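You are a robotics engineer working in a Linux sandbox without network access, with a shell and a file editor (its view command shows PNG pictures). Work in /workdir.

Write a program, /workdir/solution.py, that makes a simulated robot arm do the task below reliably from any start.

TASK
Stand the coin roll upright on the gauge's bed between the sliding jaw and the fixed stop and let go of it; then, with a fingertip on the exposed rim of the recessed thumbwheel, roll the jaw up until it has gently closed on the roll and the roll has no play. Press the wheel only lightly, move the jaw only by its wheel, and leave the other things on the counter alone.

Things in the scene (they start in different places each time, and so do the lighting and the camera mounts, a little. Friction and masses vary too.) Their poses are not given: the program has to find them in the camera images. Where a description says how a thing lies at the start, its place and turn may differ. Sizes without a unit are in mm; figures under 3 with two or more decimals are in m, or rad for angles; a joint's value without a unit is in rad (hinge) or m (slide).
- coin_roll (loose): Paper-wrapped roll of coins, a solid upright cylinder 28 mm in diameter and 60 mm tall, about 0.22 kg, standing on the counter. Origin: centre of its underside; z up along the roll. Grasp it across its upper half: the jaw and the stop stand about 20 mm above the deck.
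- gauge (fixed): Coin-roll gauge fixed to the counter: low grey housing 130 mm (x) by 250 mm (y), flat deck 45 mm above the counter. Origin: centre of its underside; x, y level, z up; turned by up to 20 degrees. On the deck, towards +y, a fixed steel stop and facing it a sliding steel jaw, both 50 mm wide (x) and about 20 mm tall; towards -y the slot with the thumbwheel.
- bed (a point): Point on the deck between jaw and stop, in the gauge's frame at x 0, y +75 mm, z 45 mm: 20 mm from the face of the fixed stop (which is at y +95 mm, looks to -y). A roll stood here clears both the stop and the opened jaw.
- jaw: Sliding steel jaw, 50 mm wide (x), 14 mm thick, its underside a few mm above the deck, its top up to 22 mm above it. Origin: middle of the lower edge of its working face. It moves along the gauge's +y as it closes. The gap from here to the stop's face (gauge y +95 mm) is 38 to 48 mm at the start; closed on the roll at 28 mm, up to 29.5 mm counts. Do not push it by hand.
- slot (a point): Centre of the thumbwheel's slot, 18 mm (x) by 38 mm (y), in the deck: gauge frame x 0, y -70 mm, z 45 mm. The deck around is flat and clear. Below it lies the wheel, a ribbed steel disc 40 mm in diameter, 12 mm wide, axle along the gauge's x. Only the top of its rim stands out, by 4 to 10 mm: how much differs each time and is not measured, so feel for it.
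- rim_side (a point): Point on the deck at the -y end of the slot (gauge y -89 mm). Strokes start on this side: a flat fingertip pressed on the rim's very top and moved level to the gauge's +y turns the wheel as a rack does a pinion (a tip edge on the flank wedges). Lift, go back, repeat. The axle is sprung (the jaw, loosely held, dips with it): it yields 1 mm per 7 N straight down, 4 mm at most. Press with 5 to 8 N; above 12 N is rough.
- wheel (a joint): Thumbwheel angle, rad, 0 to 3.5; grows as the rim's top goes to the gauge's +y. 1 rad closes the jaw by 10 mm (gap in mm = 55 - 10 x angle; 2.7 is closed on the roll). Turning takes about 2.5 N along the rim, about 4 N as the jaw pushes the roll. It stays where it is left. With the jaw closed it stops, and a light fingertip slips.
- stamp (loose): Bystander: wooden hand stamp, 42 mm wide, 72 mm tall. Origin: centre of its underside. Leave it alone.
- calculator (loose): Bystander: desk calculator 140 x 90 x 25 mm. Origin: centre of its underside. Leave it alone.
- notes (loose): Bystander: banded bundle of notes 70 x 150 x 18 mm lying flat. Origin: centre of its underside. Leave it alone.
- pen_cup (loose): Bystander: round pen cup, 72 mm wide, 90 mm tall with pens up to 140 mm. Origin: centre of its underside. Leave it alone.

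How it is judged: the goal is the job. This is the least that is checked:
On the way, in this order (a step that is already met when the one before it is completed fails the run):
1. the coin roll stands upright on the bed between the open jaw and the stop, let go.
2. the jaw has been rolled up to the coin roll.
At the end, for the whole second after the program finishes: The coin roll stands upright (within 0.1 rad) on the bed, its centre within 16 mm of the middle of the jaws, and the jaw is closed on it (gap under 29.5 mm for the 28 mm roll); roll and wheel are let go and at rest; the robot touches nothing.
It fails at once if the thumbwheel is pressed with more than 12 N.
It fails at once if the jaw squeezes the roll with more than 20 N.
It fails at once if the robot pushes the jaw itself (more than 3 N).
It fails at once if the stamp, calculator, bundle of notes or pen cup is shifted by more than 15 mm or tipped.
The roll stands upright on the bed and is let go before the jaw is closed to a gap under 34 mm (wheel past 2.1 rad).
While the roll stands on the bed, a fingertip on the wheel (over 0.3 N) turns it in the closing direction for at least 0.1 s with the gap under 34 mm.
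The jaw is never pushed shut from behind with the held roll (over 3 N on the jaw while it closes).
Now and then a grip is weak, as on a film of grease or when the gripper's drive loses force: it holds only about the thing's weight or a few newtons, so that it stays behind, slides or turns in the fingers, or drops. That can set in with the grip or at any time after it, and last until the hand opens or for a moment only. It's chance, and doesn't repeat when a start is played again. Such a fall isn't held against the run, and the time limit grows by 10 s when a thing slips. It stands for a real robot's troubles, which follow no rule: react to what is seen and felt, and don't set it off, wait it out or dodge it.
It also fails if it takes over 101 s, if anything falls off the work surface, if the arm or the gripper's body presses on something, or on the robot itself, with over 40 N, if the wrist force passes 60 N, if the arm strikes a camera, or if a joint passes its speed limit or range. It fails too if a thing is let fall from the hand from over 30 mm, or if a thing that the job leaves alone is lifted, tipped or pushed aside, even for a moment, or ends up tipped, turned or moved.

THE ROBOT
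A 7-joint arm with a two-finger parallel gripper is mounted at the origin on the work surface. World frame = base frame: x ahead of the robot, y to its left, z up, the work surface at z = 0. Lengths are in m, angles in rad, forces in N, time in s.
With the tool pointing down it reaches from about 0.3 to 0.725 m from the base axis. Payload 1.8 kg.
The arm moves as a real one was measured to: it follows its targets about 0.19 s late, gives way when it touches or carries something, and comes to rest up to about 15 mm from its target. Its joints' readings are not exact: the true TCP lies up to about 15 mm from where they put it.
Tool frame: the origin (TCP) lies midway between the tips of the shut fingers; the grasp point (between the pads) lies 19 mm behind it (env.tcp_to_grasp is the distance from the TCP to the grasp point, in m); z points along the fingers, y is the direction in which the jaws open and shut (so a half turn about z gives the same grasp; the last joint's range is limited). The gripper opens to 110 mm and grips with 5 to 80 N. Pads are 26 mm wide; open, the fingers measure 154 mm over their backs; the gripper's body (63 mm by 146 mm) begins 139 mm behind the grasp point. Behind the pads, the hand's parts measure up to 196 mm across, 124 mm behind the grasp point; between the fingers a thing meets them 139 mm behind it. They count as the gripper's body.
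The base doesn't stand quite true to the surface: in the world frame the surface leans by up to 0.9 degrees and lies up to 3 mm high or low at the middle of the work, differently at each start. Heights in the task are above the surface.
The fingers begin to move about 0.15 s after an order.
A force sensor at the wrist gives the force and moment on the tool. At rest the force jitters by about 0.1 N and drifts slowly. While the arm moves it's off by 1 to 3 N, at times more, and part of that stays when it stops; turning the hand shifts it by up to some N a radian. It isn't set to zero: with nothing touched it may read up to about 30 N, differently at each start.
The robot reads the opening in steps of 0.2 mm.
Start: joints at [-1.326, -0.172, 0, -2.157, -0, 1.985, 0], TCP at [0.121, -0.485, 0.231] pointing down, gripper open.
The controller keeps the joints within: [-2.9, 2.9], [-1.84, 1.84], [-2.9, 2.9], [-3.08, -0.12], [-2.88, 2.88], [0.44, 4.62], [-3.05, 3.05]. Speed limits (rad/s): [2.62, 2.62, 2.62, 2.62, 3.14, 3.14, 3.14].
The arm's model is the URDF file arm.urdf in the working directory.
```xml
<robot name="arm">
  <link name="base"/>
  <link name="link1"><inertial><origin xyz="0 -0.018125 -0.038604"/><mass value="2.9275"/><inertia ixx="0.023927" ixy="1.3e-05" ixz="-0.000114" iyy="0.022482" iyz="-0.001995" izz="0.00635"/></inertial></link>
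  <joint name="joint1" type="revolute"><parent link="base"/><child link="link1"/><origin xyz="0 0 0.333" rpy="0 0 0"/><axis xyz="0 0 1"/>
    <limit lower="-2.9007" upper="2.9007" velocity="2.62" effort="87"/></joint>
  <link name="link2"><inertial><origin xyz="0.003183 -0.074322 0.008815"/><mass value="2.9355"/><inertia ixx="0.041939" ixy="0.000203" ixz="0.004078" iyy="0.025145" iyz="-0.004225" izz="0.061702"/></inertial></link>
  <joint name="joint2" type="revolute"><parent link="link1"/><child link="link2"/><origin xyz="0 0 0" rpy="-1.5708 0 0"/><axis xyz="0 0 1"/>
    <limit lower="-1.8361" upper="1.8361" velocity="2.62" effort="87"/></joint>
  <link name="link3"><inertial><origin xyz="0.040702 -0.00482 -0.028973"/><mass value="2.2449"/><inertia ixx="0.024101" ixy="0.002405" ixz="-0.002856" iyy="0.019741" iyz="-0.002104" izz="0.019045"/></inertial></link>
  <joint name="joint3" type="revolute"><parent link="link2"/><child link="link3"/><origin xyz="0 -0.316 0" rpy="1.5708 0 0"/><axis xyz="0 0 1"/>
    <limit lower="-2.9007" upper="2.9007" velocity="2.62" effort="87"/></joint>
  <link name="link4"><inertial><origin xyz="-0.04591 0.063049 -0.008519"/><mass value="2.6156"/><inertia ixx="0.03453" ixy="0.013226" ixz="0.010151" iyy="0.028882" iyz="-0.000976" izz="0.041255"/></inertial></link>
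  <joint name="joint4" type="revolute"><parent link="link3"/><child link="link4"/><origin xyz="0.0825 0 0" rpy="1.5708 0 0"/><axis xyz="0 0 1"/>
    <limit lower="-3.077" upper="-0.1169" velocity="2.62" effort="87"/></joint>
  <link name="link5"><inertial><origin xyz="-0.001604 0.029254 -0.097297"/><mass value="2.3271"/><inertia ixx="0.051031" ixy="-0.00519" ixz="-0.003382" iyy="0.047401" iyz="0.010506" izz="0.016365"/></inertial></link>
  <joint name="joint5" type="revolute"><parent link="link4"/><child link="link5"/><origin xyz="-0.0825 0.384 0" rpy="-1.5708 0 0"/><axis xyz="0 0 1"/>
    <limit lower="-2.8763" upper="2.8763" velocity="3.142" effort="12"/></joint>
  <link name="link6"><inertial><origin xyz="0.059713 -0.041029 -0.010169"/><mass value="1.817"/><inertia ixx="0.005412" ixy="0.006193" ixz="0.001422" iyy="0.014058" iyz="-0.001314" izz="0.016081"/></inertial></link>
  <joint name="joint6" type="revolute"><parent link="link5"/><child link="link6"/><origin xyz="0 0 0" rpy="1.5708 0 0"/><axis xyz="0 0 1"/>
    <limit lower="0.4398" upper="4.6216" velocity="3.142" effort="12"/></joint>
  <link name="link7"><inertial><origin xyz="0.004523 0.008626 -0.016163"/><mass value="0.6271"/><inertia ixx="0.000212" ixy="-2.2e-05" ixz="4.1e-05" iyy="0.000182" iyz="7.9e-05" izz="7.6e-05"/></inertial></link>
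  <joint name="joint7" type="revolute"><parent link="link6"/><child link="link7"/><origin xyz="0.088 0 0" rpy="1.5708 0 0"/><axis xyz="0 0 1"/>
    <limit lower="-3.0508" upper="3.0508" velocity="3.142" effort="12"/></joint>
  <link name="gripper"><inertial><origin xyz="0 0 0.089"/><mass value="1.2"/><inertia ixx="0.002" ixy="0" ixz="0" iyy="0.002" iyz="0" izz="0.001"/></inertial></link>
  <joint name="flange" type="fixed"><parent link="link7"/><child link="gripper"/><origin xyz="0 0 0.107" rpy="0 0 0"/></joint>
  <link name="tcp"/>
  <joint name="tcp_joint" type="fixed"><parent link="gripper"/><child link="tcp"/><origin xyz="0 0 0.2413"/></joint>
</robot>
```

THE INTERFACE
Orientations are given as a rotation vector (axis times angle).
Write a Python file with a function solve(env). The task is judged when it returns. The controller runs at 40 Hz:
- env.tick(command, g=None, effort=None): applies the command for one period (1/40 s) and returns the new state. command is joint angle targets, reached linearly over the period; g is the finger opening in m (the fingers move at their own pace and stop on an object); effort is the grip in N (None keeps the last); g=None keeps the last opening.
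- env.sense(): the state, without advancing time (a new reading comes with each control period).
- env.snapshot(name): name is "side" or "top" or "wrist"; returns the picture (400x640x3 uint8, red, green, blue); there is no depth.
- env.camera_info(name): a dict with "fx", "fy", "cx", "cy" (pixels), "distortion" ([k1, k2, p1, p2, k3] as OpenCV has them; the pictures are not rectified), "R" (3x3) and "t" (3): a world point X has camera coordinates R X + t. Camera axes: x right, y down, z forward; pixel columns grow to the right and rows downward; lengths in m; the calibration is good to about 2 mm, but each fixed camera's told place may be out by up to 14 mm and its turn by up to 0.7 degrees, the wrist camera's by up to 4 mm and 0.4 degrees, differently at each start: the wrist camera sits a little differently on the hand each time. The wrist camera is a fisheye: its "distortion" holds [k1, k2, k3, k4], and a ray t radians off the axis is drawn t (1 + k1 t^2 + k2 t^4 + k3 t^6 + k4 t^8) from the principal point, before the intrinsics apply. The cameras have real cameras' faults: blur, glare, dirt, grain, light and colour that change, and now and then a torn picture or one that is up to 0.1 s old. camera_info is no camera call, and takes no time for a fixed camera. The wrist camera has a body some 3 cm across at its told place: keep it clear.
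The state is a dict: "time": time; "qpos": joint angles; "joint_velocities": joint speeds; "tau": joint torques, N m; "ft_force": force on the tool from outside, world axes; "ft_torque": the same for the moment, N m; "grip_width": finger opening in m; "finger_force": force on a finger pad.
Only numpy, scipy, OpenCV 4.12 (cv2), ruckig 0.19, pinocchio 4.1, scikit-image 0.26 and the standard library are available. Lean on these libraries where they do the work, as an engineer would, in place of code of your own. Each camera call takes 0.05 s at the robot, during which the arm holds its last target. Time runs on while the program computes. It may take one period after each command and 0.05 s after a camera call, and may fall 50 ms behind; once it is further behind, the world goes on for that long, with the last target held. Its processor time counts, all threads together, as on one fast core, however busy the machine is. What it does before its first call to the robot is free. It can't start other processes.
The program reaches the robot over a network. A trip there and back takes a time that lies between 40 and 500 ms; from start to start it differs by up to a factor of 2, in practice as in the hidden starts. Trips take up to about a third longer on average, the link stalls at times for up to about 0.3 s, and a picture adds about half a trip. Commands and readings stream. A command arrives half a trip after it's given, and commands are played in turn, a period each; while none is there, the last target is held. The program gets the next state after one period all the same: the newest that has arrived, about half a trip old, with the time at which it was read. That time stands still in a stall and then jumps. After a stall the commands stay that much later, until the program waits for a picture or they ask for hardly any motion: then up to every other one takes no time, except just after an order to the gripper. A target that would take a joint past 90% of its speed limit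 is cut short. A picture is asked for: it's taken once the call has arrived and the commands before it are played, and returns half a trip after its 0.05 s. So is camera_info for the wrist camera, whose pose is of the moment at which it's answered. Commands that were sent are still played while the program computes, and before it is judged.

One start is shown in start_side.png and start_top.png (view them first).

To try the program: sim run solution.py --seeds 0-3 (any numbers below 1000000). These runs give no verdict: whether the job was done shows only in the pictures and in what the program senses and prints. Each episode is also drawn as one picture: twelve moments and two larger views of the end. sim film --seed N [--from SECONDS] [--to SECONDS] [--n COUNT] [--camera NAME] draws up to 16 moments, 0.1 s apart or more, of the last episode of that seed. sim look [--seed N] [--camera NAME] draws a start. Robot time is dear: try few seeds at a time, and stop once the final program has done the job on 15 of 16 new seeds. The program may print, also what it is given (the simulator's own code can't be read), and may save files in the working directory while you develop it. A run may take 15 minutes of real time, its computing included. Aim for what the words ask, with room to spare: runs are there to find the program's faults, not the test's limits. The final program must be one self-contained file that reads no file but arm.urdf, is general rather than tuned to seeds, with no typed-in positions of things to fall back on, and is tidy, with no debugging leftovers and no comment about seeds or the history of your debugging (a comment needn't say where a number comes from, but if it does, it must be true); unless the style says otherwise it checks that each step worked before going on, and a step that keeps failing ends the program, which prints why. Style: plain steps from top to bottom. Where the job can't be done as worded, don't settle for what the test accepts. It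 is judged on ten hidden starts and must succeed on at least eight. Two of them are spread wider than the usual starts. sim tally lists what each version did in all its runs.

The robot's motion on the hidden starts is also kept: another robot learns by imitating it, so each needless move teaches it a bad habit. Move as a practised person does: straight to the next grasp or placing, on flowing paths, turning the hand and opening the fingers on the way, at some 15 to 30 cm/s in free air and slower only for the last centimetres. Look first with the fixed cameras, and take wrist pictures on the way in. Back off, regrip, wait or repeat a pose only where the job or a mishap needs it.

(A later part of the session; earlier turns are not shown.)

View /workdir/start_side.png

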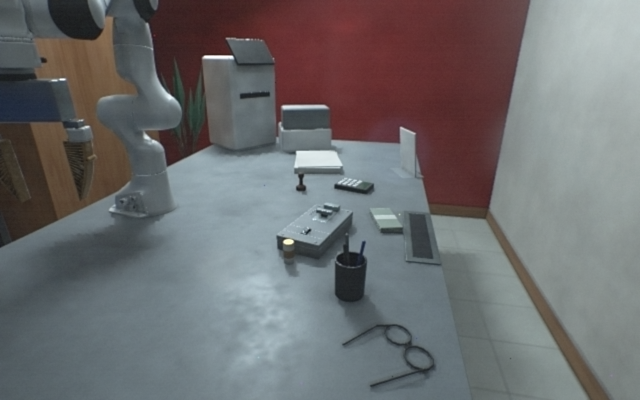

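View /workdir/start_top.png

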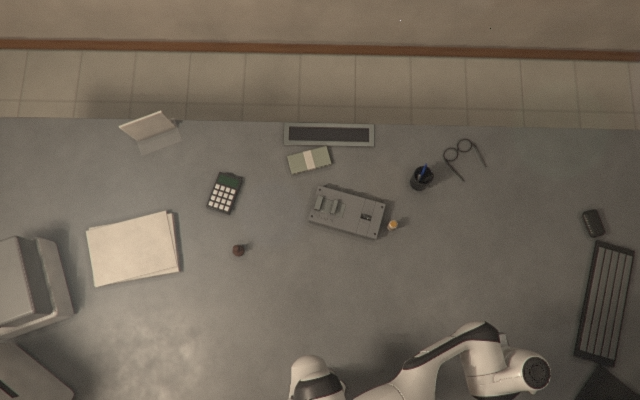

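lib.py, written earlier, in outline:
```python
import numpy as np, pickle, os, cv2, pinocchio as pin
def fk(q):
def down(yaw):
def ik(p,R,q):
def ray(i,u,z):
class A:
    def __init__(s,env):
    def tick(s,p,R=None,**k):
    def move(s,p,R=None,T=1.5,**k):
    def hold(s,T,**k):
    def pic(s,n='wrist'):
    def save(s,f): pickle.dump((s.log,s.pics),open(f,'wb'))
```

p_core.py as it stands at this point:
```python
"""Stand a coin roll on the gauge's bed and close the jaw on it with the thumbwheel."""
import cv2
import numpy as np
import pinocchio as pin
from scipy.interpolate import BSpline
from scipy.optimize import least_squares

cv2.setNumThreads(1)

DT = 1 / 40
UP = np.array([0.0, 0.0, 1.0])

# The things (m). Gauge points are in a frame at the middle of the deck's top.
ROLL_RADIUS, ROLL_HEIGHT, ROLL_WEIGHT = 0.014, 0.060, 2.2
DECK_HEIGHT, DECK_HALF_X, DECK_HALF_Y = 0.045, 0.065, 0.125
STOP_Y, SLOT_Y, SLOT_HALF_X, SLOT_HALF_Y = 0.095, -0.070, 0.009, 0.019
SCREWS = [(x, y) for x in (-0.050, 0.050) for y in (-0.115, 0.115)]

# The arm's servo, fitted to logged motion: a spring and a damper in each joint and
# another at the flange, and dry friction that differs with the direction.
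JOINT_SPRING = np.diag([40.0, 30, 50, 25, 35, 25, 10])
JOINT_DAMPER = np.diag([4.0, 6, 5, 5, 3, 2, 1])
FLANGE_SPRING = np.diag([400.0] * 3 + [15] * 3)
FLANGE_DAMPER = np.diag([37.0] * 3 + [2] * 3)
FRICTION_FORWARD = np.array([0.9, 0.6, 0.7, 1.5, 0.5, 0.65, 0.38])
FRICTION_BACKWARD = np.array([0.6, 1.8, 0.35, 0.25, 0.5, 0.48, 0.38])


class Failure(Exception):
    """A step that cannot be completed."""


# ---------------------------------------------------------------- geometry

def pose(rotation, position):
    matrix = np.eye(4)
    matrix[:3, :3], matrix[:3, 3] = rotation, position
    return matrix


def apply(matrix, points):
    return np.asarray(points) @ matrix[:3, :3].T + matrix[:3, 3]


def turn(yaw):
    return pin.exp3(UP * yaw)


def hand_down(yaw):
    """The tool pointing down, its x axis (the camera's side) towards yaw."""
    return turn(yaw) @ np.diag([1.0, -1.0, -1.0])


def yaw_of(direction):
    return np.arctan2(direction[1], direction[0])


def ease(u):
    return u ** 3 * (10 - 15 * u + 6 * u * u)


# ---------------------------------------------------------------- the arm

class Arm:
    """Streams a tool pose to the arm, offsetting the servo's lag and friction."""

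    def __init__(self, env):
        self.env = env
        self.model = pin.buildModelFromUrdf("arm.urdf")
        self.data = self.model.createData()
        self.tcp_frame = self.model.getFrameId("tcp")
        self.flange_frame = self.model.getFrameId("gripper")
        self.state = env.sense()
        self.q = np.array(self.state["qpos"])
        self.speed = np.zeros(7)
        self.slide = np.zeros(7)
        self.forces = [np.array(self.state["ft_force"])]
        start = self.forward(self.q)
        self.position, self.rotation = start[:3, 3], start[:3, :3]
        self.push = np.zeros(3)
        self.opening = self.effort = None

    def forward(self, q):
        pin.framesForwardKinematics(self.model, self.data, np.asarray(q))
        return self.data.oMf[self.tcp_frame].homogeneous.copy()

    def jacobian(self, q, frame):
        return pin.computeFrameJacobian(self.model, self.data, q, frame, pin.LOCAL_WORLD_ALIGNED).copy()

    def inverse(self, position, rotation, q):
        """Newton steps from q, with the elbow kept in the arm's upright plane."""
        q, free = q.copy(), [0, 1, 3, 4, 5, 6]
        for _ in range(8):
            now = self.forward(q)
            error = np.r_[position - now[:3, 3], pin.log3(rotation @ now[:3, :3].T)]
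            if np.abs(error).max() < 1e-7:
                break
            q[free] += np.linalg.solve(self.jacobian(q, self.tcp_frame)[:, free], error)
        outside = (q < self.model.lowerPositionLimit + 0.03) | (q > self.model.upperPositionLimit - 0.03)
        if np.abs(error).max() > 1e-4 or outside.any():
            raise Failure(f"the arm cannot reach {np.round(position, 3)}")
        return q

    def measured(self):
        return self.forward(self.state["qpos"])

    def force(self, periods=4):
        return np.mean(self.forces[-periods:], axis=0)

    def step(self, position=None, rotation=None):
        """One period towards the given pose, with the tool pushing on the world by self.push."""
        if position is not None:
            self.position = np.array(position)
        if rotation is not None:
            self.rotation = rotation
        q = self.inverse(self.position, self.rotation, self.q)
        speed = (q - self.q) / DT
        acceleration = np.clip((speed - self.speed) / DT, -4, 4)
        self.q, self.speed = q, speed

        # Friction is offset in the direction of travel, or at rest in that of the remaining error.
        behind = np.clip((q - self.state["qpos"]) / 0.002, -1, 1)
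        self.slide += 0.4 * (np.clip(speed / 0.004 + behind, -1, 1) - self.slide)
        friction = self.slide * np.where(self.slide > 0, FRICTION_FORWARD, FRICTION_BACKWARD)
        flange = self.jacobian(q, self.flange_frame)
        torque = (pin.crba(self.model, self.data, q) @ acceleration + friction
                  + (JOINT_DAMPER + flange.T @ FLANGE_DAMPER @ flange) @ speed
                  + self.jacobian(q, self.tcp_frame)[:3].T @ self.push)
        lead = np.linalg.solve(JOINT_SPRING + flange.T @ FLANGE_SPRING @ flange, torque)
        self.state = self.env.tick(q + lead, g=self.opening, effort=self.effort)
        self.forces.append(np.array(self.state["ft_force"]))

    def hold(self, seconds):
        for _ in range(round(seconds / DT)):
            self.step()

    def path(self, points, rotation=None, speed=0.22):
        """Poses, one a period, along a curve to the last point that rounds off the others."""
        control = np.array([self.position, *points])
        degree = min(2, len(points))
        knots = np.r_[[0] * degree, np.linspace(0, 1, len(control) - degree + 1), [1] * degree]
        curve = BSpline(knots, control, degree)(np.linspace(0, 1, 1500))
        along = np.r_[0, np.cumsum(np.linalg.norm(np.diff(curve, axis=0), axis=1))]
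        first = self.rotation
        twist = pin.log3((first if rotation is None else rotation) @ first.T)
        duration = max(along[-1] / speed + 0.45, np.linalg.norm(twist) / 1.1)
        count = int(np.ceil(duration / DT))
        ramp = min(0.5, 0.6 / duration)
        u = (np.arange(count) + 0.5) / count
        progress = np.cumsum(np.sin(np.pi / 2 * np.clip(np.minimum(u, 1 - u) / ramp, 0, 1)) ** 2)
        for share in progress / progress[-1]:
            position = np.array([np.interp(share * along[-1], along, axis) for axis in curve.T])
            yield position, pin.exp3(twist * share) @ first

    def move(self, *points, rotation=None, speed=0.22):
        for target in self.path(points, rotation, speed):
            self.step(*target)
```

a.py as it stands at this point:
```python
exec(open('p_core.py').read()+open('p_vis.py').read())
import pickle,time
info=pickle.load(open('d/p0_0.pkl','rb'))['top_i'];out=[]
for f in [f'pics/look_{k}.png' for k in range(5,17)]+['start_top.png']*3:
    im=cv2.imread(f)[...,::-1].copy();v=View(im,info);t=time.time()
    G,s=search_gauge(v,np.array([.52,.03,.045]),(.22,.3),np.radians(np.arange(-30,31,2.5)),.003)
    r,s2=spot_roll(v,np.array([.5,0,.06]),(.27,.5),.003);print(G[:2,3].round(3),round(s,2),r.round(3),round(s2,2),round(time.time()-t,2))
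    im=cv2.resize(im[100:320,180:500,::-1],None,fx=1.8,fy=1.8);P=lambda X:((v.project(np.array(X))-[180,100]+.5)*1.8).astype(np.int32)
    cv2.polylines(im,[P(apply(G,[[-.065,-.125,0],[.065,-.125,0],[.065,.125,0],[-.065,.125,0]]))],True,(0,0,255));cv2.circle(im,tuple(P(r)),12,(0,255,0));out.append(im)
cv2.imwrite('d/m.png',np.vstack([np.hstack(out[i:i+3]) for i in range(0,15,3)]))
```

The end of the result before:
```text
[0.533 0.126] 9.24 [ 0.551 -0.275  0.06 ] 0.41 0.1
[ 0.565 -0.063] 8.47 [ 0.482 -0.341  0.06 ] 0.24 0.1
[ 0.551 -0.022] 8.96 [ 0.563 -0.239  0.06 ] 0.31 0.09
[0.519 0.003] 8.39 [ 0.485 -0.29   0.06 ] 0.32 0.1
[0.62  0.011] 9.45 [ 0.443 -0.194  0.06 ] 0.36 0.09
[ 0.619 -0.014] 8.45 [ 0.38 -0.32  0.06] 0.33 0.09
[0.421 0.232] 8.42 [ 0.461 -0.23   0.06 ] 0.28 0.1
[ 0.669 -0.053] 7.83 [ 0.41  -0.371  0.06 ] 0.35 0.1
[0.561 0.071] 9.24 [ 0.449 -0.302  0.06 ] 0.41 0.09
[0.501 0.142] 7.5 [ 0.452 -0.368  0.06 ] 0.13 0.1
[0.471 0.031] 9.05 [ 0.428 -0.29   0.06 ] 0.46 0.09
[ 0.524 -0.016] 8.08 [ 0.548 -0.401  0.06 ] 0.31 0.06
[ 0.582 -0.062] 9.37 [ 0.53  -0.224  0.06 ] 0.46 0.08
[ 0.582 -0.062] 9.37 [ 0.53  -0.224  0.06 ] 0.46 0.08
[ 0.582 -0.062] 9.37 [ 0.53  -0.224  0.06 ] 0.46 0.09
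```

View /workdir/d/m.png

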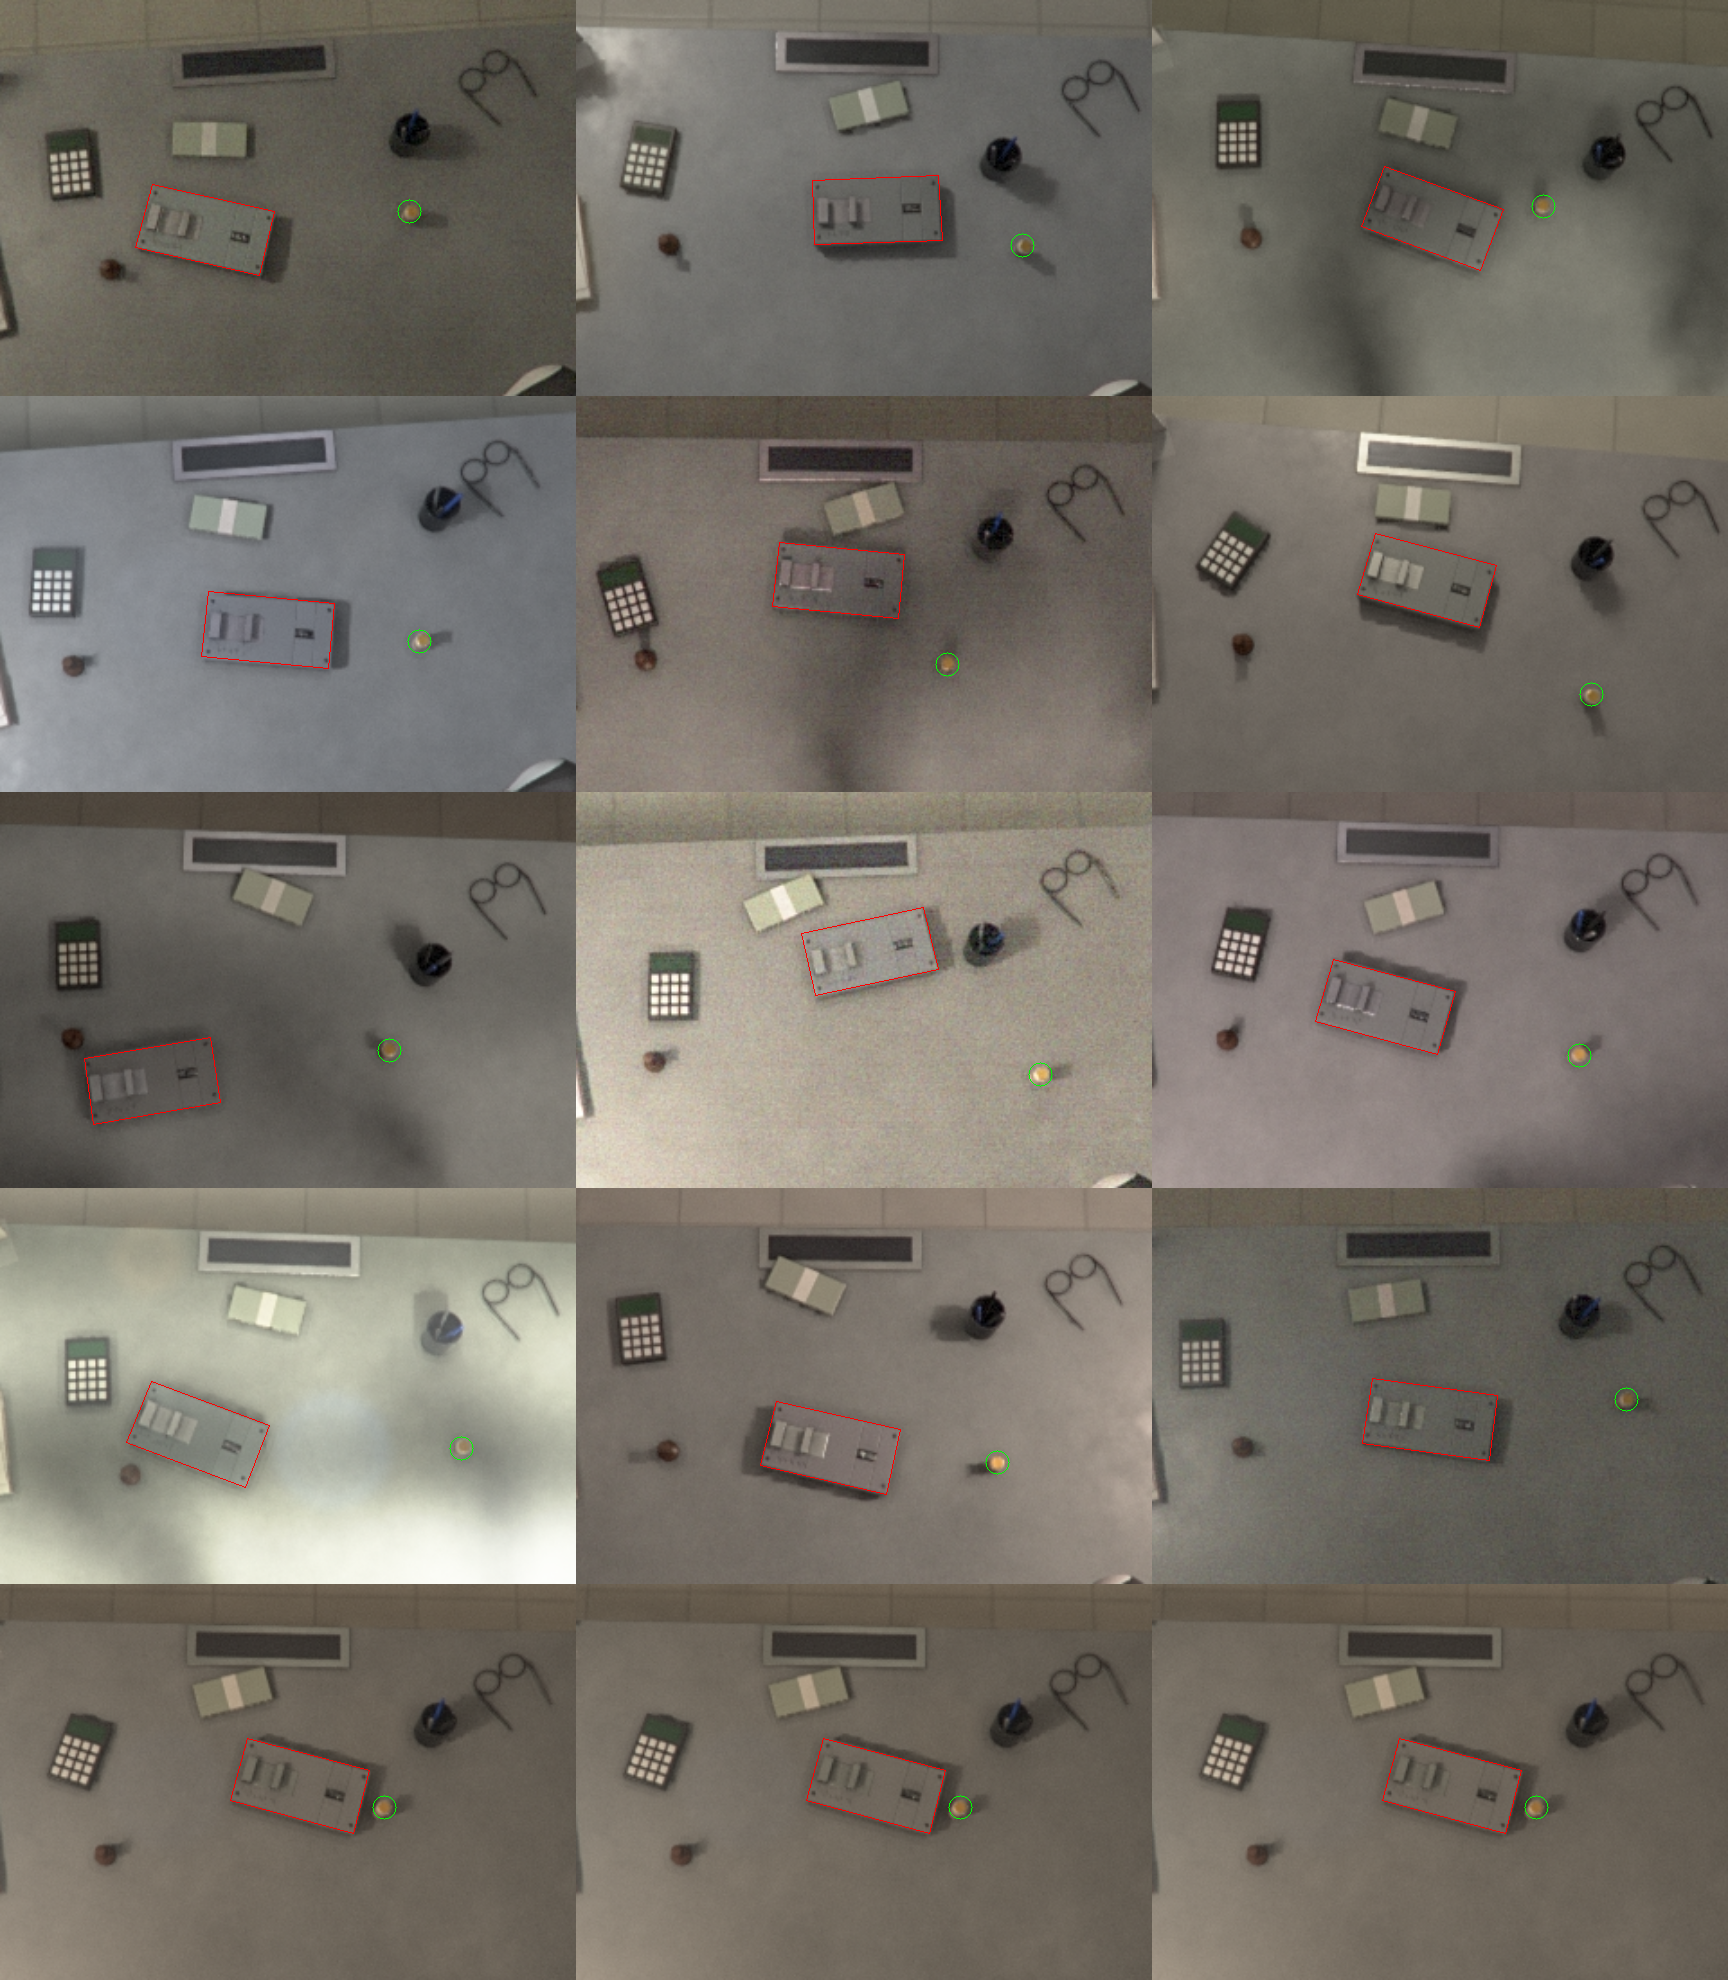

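```bash
cd /workdir; python3 - <<'E'
s=open('p_core.py').read()
s=s.replace('''def hand_down(yaw):
    """The tool pointing down, its x axis (the camera's side) towards yaw."""
    return turn(yaw) @ np.diag([1.0, -1.0, -1.0])
''','''def hand(yaw, tilt):
    """The tool with its x axis (the camera's side) towards yaw, pointing down and by tilt ahead."""
    return turn(yaw) @ np.diag([1.0, -1.0, -1.0]) @ pin.exp3(np.array([0.0, tilt, 0.0]))
''')
s=s.replace("self.position, self.rotation = start[:3, 3], start[:3, :3]","self.position, self.yaw, self.tilt = start[:3, 3], yaw_of(start[:3, 0]), 0.0")
s=s.replace('''    def step(self, position=None, rotation=None):
        """One period towards the given pose, with the tool pushing on the world by self.push."""
        if position is not None:
            self.position = np.array(position)
        if rotation is not None:
            self.rotation = rotation
        q = self.inverse(self.position, self.rotation, self.q)''','''    def step(self):
        """One period at the wanted pose, with the tool pushing on the world by self.push."""
        q = self.inverse(self.position, hand(self.yaw, self.tilt), self.q)''')
i=s.index("    def path(")
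s=s[:i]+'''    def travel(self, *points, yaw=None, tilt=None, speed=0.22):
        """Moves to the last point on a curve that rounds off the others; yields its progress."""
        control = np.array([self.position, *points])
        degree = min(2, len(points))
        knots = np.r_[[0] * degree, np.linspace(0, 1, len(control) - degree + 1), [1] * degree]
        curve = BSpline(knots, control, degree)(np.linspace(0, 1, 1500))
        along = np.r_[0, np.cumsum(np.linalg.norm(np.diff(curve, axis=0), axis=1))]
        first = np.array([self.yaw, self.tilt])
        twist = np.array([self.yaw if yaw is None else yaw, self.tilt if tilt is None else tilt]) - first
        duration = max(along[-1] / speed, np.linalg.norm(twist) / 1.4) + 0.5
        count = int(np.ceil(duration / DT))
        u = (np.arange(count) + 0.5) / count
        ramp = np.minimum(u, 1 - u) / min(0.5, 0.6 / duration)
        progress = np.cumsum(np.sin(np.pi / 2 * np.minimum(ramp, 1)) ** 2)
        for share in progress / progress[-1]:
            self.position = np.array([np.interp(share * along[-1], along, axis) for axis in curve.T])
            self.yaw, self.tilt = first + twist * share
            self.step()
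            yield share

    def move(self, *points, **options):
        for _ in self.travel(*points, **options):
            pass

'''
open('p_core.py','w').write(s)
E
cat > p_rec.py <<'E'

_solve=solve
_step=Arm.step
LOG=[];PICS=[];NOTES=[]
def _s(self):
    _step(self);LOG.append((self.position.copy(),self.q.copy(),self.push.copy(),self.env.last,self.state))
Arm.step=_s
class _Env:
    def __init__(s,e): s.e=e;s.tcp_to_grasp=e.tcp_to_grasp;s.info={}
    def sense(s): return s.e.sense()
    def tick(s,c,g=None,effort=None): s.last=c.copy();return s.e.tick(c,g=g,effort=effort)
    def snapshot(s,n):
        im=s.e.snapshot(n);PICS.append((n,im,s.e.sense()));return im
    def camera_info(s,n): s.info[n]=s.e.camera_info(n);return s.info[n]
def solve(env):
    import pickle
    e=_Env(env);key='%d'%abs(env.sense()['ft_force']@[1e3,1e2,1e1])
    print('log',key)
    try:_solve(e)
    finally:pickle.dump((LOG,PICS,e.info,NOTES),open(f'd/{TAG}_{key}.pkl','wb'))
E
cat > p_probe.py <<'E'
TAG='b'
def solve(env):
    arm=Arm(env);top=View(env.snapshot('top'),env.camera_info('top'));env.camera_info('wrist');env.camera_info('side');env.snapshot('wrist')
    G,s=search_gauge(top,np.array([.52,.03,.045]),(.22,.3),np.radians(np.arange(-30,31,2.5)),.003)
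    r,s2=spot_roll(top,np.array([.5,0,.06]),(.27,.5),.003);NOTES.append((G,r))
    ey=G[:3,1];yaw=yaw_of(ey);arm.opening=.06
    def pic(): arm.hold(.5);env.snapshot('wrist')
    arm.move(r-ey*.05+UP*.06,yaw=yaw);pic()
    arm.move(r+UP*.025,speed=.1);pic();arm.opening=.028
    arm.move(r+UP*.08,apply(G,[0,-.1,.085]));pic()
    arm.move(apply(G,[0,.075,.06]),speed=.15);pic();arm.opening=0
    arm.move(apply(G,[0,-.08,.035]),speed=.15);pic()
    arm.move(apply(G,[.004,-.083,.035]),speed=.05);arm.hold(.8)
E
cat p_core.py p_vis.py p_probe.py p_rec.py > dev.py; sim run dev.py --seeds 2-5
cat > a.py <<'E'
from lib import *
import glob
rows=[];pl=[]
for f in sorted(glob.glob('d/b_*')):
    log,pics,info,notes=pickle.load(open(f,'rb'));print(f)
    w=[p[1][0:330,120:520,::-1] for p in pics if p[0]=='wrist'][1:];rows.append(np.hstack(w))
    t=np.arange(len(log))/40;pc=np.array([l[0] for l in log]);pm=np.array([fk(l[4]['qpos'])[:3,3] for l in log])
    lag=min(range(3,25),key=lambda L:np.abs(pm[L:]-pc[:-L]).mean());print('lag',lag)
    pl.append((f,np.clip((pm[lag:lag+440]-pc[:440])*1e3,-8,8)))
    for p in pics[2:]:
        k=np.searchsorted([l[4]['time'] for l in log],p[2]['time']-.01)-1;print(((fk(p[2]['qpos'])[:3,3]-pc[k])*1e3).round(1),((p[2]['qpos']-log[k][1])*1e3).round(1),np.abs(p[2]['joint_velocities']).max().round(3))
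    print(((pm[-1]-pc[-1])*1e3).round(1))
cv2.imwrite('d/m.png',np.vstack(rows));plot('d/pl.png',t[:440],pl)
E
python3 a.py
```

View /workdir/d/m.png

View /workdir/d/pl.png

```text
seed 2: ran (16.87 s, 0.05 s of it while the program computed)
  peaks (forces smoothed over 0.04 s; joint_speed as a share of its limit): {'wrist_N': 1.54, 'joint_speed': 0.32}
  printed:
    log 766
seed 3: ran (17.12 s, 0.07 s of it while the program computed)
  peaks (forces smoothed over 0.04 s; joint_speed as a share of its limit): {'wrist_N': 1.73, 'joint_speed': 0.38}
  printed:
    log 4018
seed 4: ran (16.52 s)
  peaks (forces smoothed over 0.04 s; joint_speed as a share of its limit): {'wrist_N': 2.01, 'joint_speed': 0.28}
  printed:
    log 10065
seed 5: ran (16.83 s, 0.08 s of it while the program computed)
  peaks (forces smoothed over 0.04 s; joint_speed as a share of its limit): {'wrist_N': 1.8, 'joint_speed': 0.37}
  printed:
    log 980
seed 2 drawn, picture: /workdir/pics/film_7_2.png
seed 3 drawn, picture: /workdir/pics/film_7_3.png
seed 4 drawn, picture: /workdir/pics/film_7_4.png
seed 5 drawn, picture: /workdir/pics/film_7_5.png
4 run
d/b_10065.pkl
lag 12
[ 1.1  0.3 -1.1] [ 1.3  3.7 -0.   2.6  0.   1.  -0.2] 0.003
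[ 0.6  0.3 -1. ] [ 0.9  3.7 -0.   3.1  0.  -0.8  1.5] 0.002
[-0.1  0.2 -0.1] [ 0.3  0.5 -0.1  0.4  0.  -0.9  1.3] 0.001
[ 0.6  0.4 -0.6] [ 0.7  2.4 -0.1  1.7  0.   1.   1.4] 0.008
[-0.  -0.1 -0. ] [ 0.1  0.8 -0.2  1.2  0.  -1.3  1.7] 0.002
[ 0.7 -0.2 -0.4]
d/b_4018.pkl
lag 14
[ 0.9  0.3 -1.2] [ 1.3  3.6 -0.1  2.5  0.   0.2 -0.8] 0.002
[ 0.3  0.6 -0.8] [ 1.2  2.8 -0.1  2.4  0.  -1.9  1.6] 0.001
[ 0.2  0.2 -0.8] [ 0.9  2.4 -0.4  1.6  0.  -0.5  2.3] 0.004
[-0.   0.3 -0.5] [ 1.   1.8 -0.5  1.4  0.  -1.1  1.6] 0.002
[ 0.2 -0.4 -0.7] [-0.   3.  -0.4  2.6  0.  -1.1  1.4] 0.006
[ 1.  -0.3 -1. ]
d/b_766.pkl
lag 11
[ 1.   0.3 -1.1] [ 1.3  3.6 -0.1  2.5  0.   0.9 -0.4] 0.002
[ 0.6  0.6 -1.1] [ 1.3  3.4 -0.1  2.6  0.  -0.6  1.9] 0.002
[-0.3  0.4 -0. ] [ 1.1 -0.1 -0.3  0.   0.  -0.9  1.9] 0.002
[ 0.8  0.2 -0.8] [ 0.4  3.  -0.3  2.   0.   1.3  0.9] 0.006
[ 0.  -0.7  0.1] [-1.   0.3 -0.3  0.8  0.  -1.2  1. ] 0.002
[ 0.7 -0.3 -0.2]
d/b_980.pkl
lag 13
[ 0.7  0.5 -0.9] [ 1.4  3.5 -0.   2.7  0.  -1.2 -0.7] 0.008
[ 0.3  0.7 -0.3] [ 1.3  1.4 -0.   1.5  0.  -1.7  1.8] 0.001
[-0.3  0.7  0.1] [ 1.4 -0.5 -0.2 -0.2  0.  -1.3  2.2] 0.002
[ 0.1  0.3 -0.2] [ 0.8  1.5 -0.3  1.6  0.  -1.   1.5] 0.011
[ 0.  -0.5  0.2] [-0.6  0.  -0.3  0.7  0.  -0.7  1.2] 0.007
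[ 0.7 -0.2 -0.3]
```

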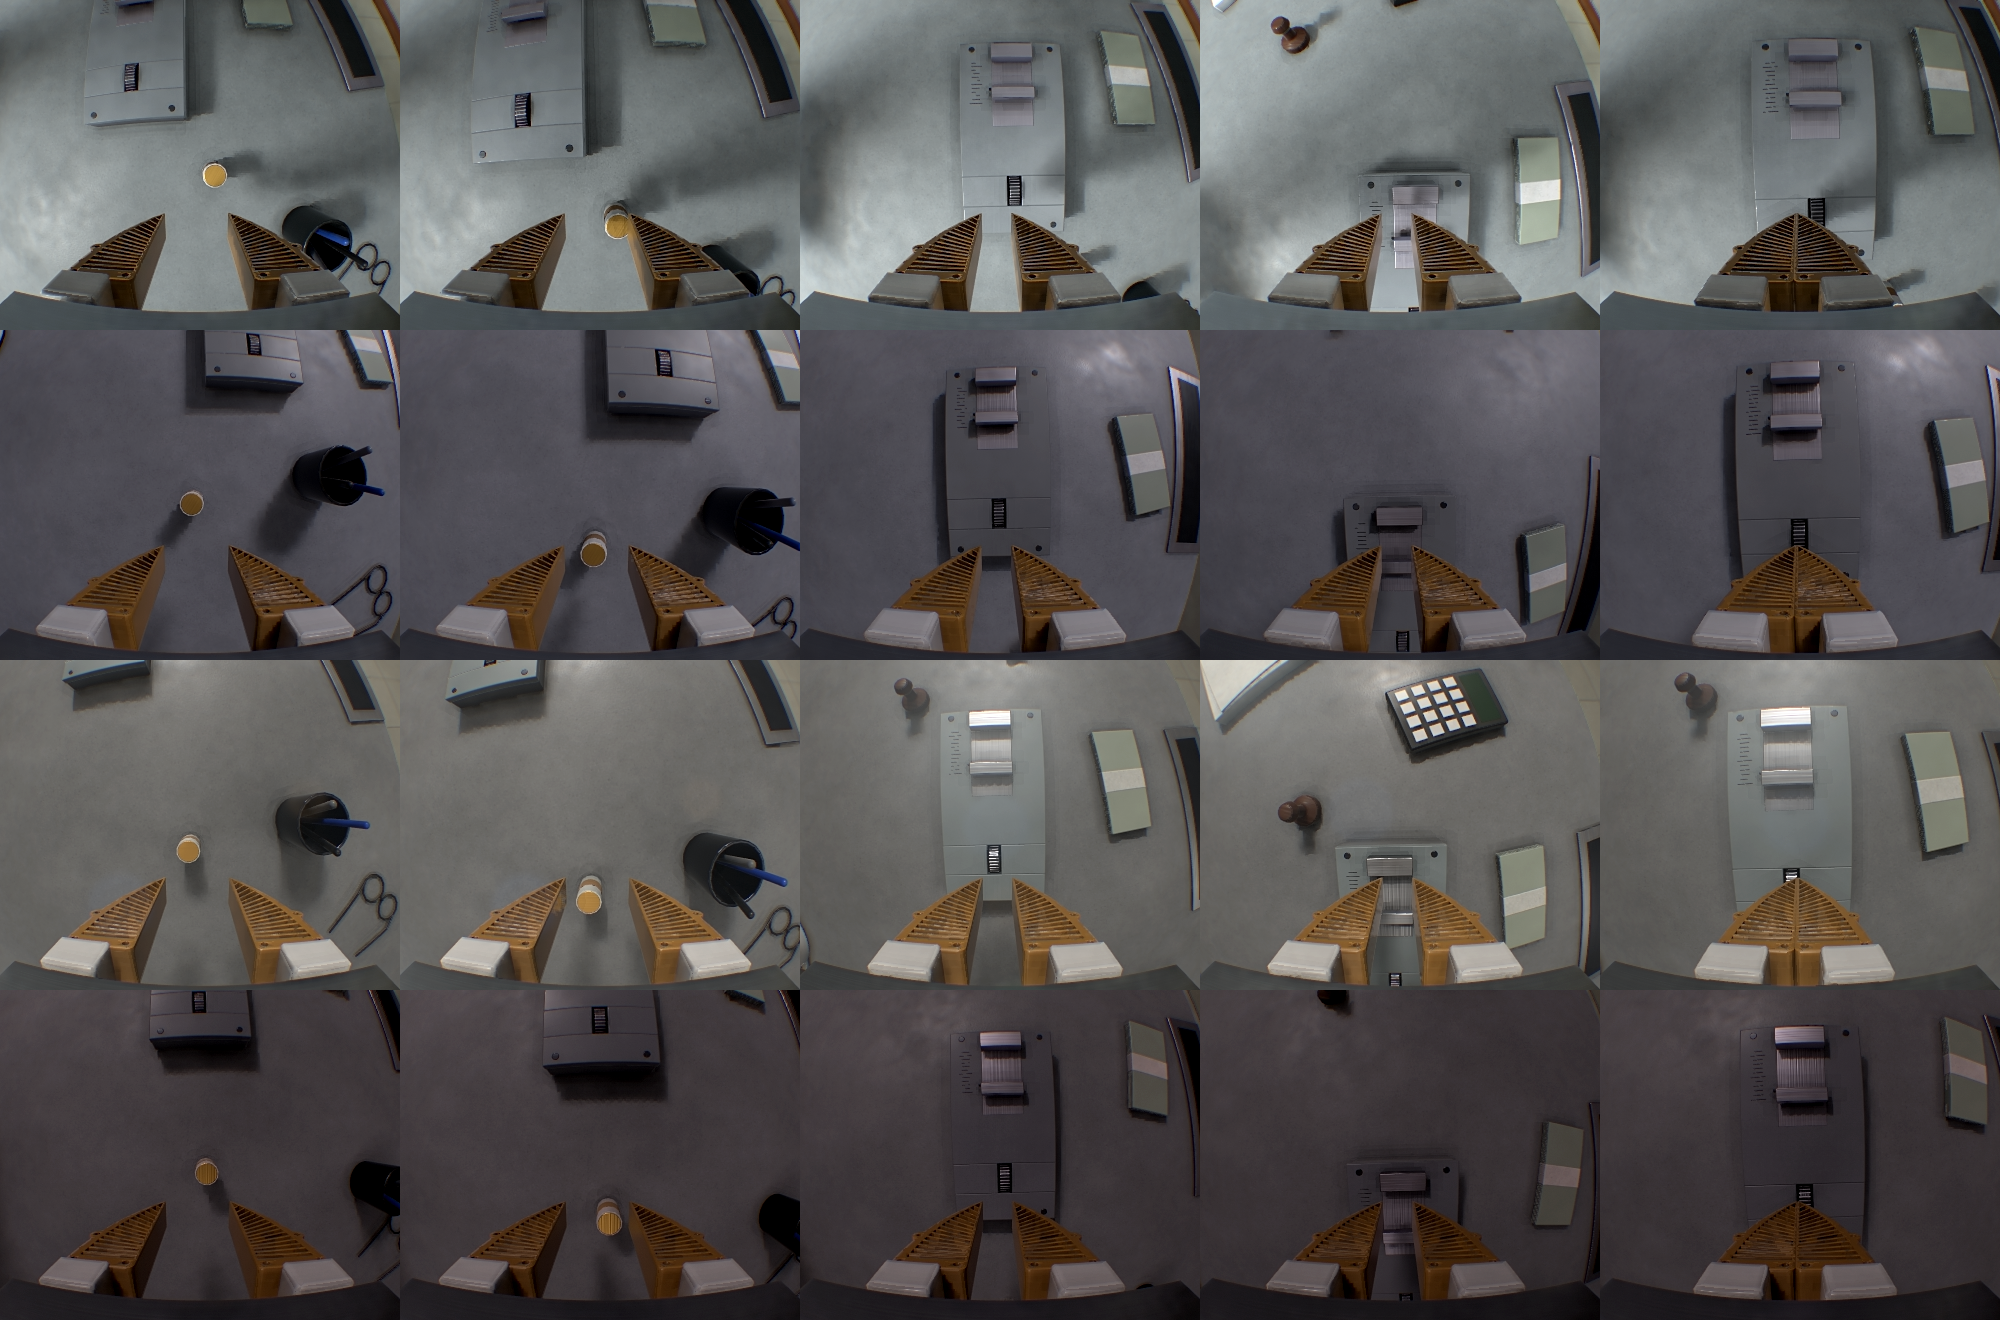

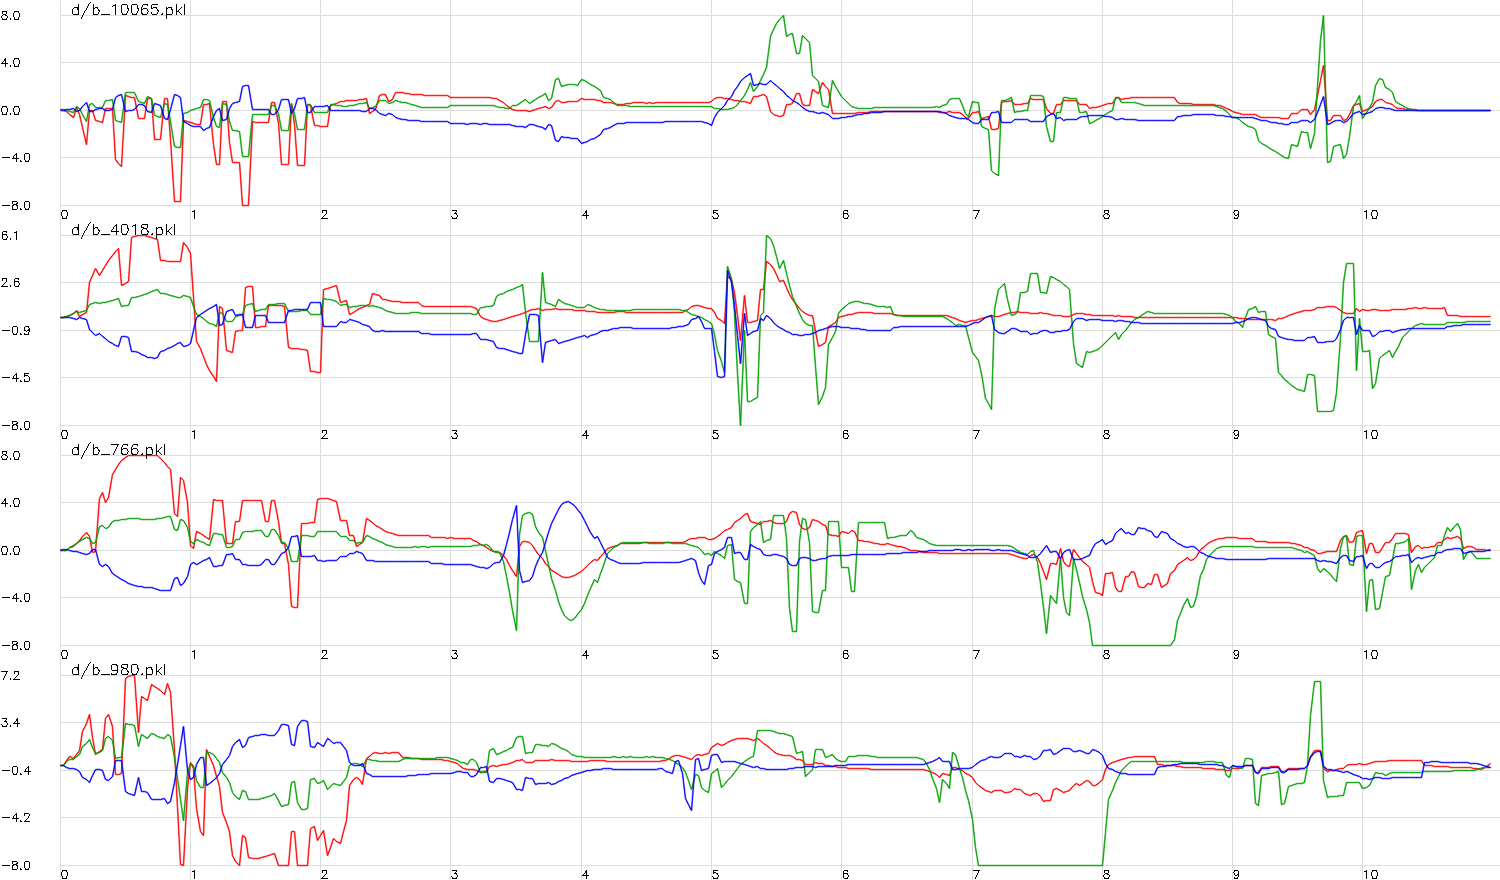

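```bash
cd /workdir; cat > ld.py <<'E'
exec(open('p_core.py').read()+open('p_vis.py').read())
from lib import fk,plot,pickle
import glob,time
_o=pickle.load(open('d/p0_0.pkl','rb'));WI=_o['wrist_i']
MOUNT=np.linalg.inv(pose(WI['R'],WI['t'])@fk(_o['s']['qpos']))
def wv(p,mount=MOUNT): return View(p[1],WI,fk(p[2]['qpos'])@mount)
def show(im): return np.clip(im[...,::-1]*(130/np.median(im)),0,255).astype(np.uint8)
E
cat > a.py <<'E'
from ld import *
A=[];B=[]
for f in sorted(glob.glob('d/b_*')):
    log,pics,info,notes=pickle.load(open(f,'rb'));G0,r=notes[0]
    v=wv(pics[4]);G,s=search_gauge(v,G0[:3,3],(.045,.045),yaw_of(G0[:3,0])+np.radians(np.arange(-5,5.1,1)),.0015);print(s,G[:3,3]-G0[:3,3])
    A.append(show(v.sample(v.image,apply(G,grid(np.arange(-.08,.08,.00033),np.arange(.14,-.14,-.00033),0).transpose(1,0,2)))))
    B.append(np.vstack([cv2.resize(show(pics[k][1][y:y+80,270:370]),None,fx=4.85,fy=4.85,interpolation=cv2.INTER_CUBIC) for k,y in((2,150),(3,190))])[:,:A[-1].shape[1]])
cv2.imwrite('d/m.png',np.vstack([np.hstack(A),np.hstack(B)]))
E
python3 a.py
```

View /workdir/d/m.png

```text
9.087929 [ 0.0139 -0.0166  0.    ]
8.653622 [0.003  0.0002 0.    ]
9.066625 [-0.0121 -0.0199  0.    ]
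8.187719 [ 0.0083 -0.0057  0.    ]
```

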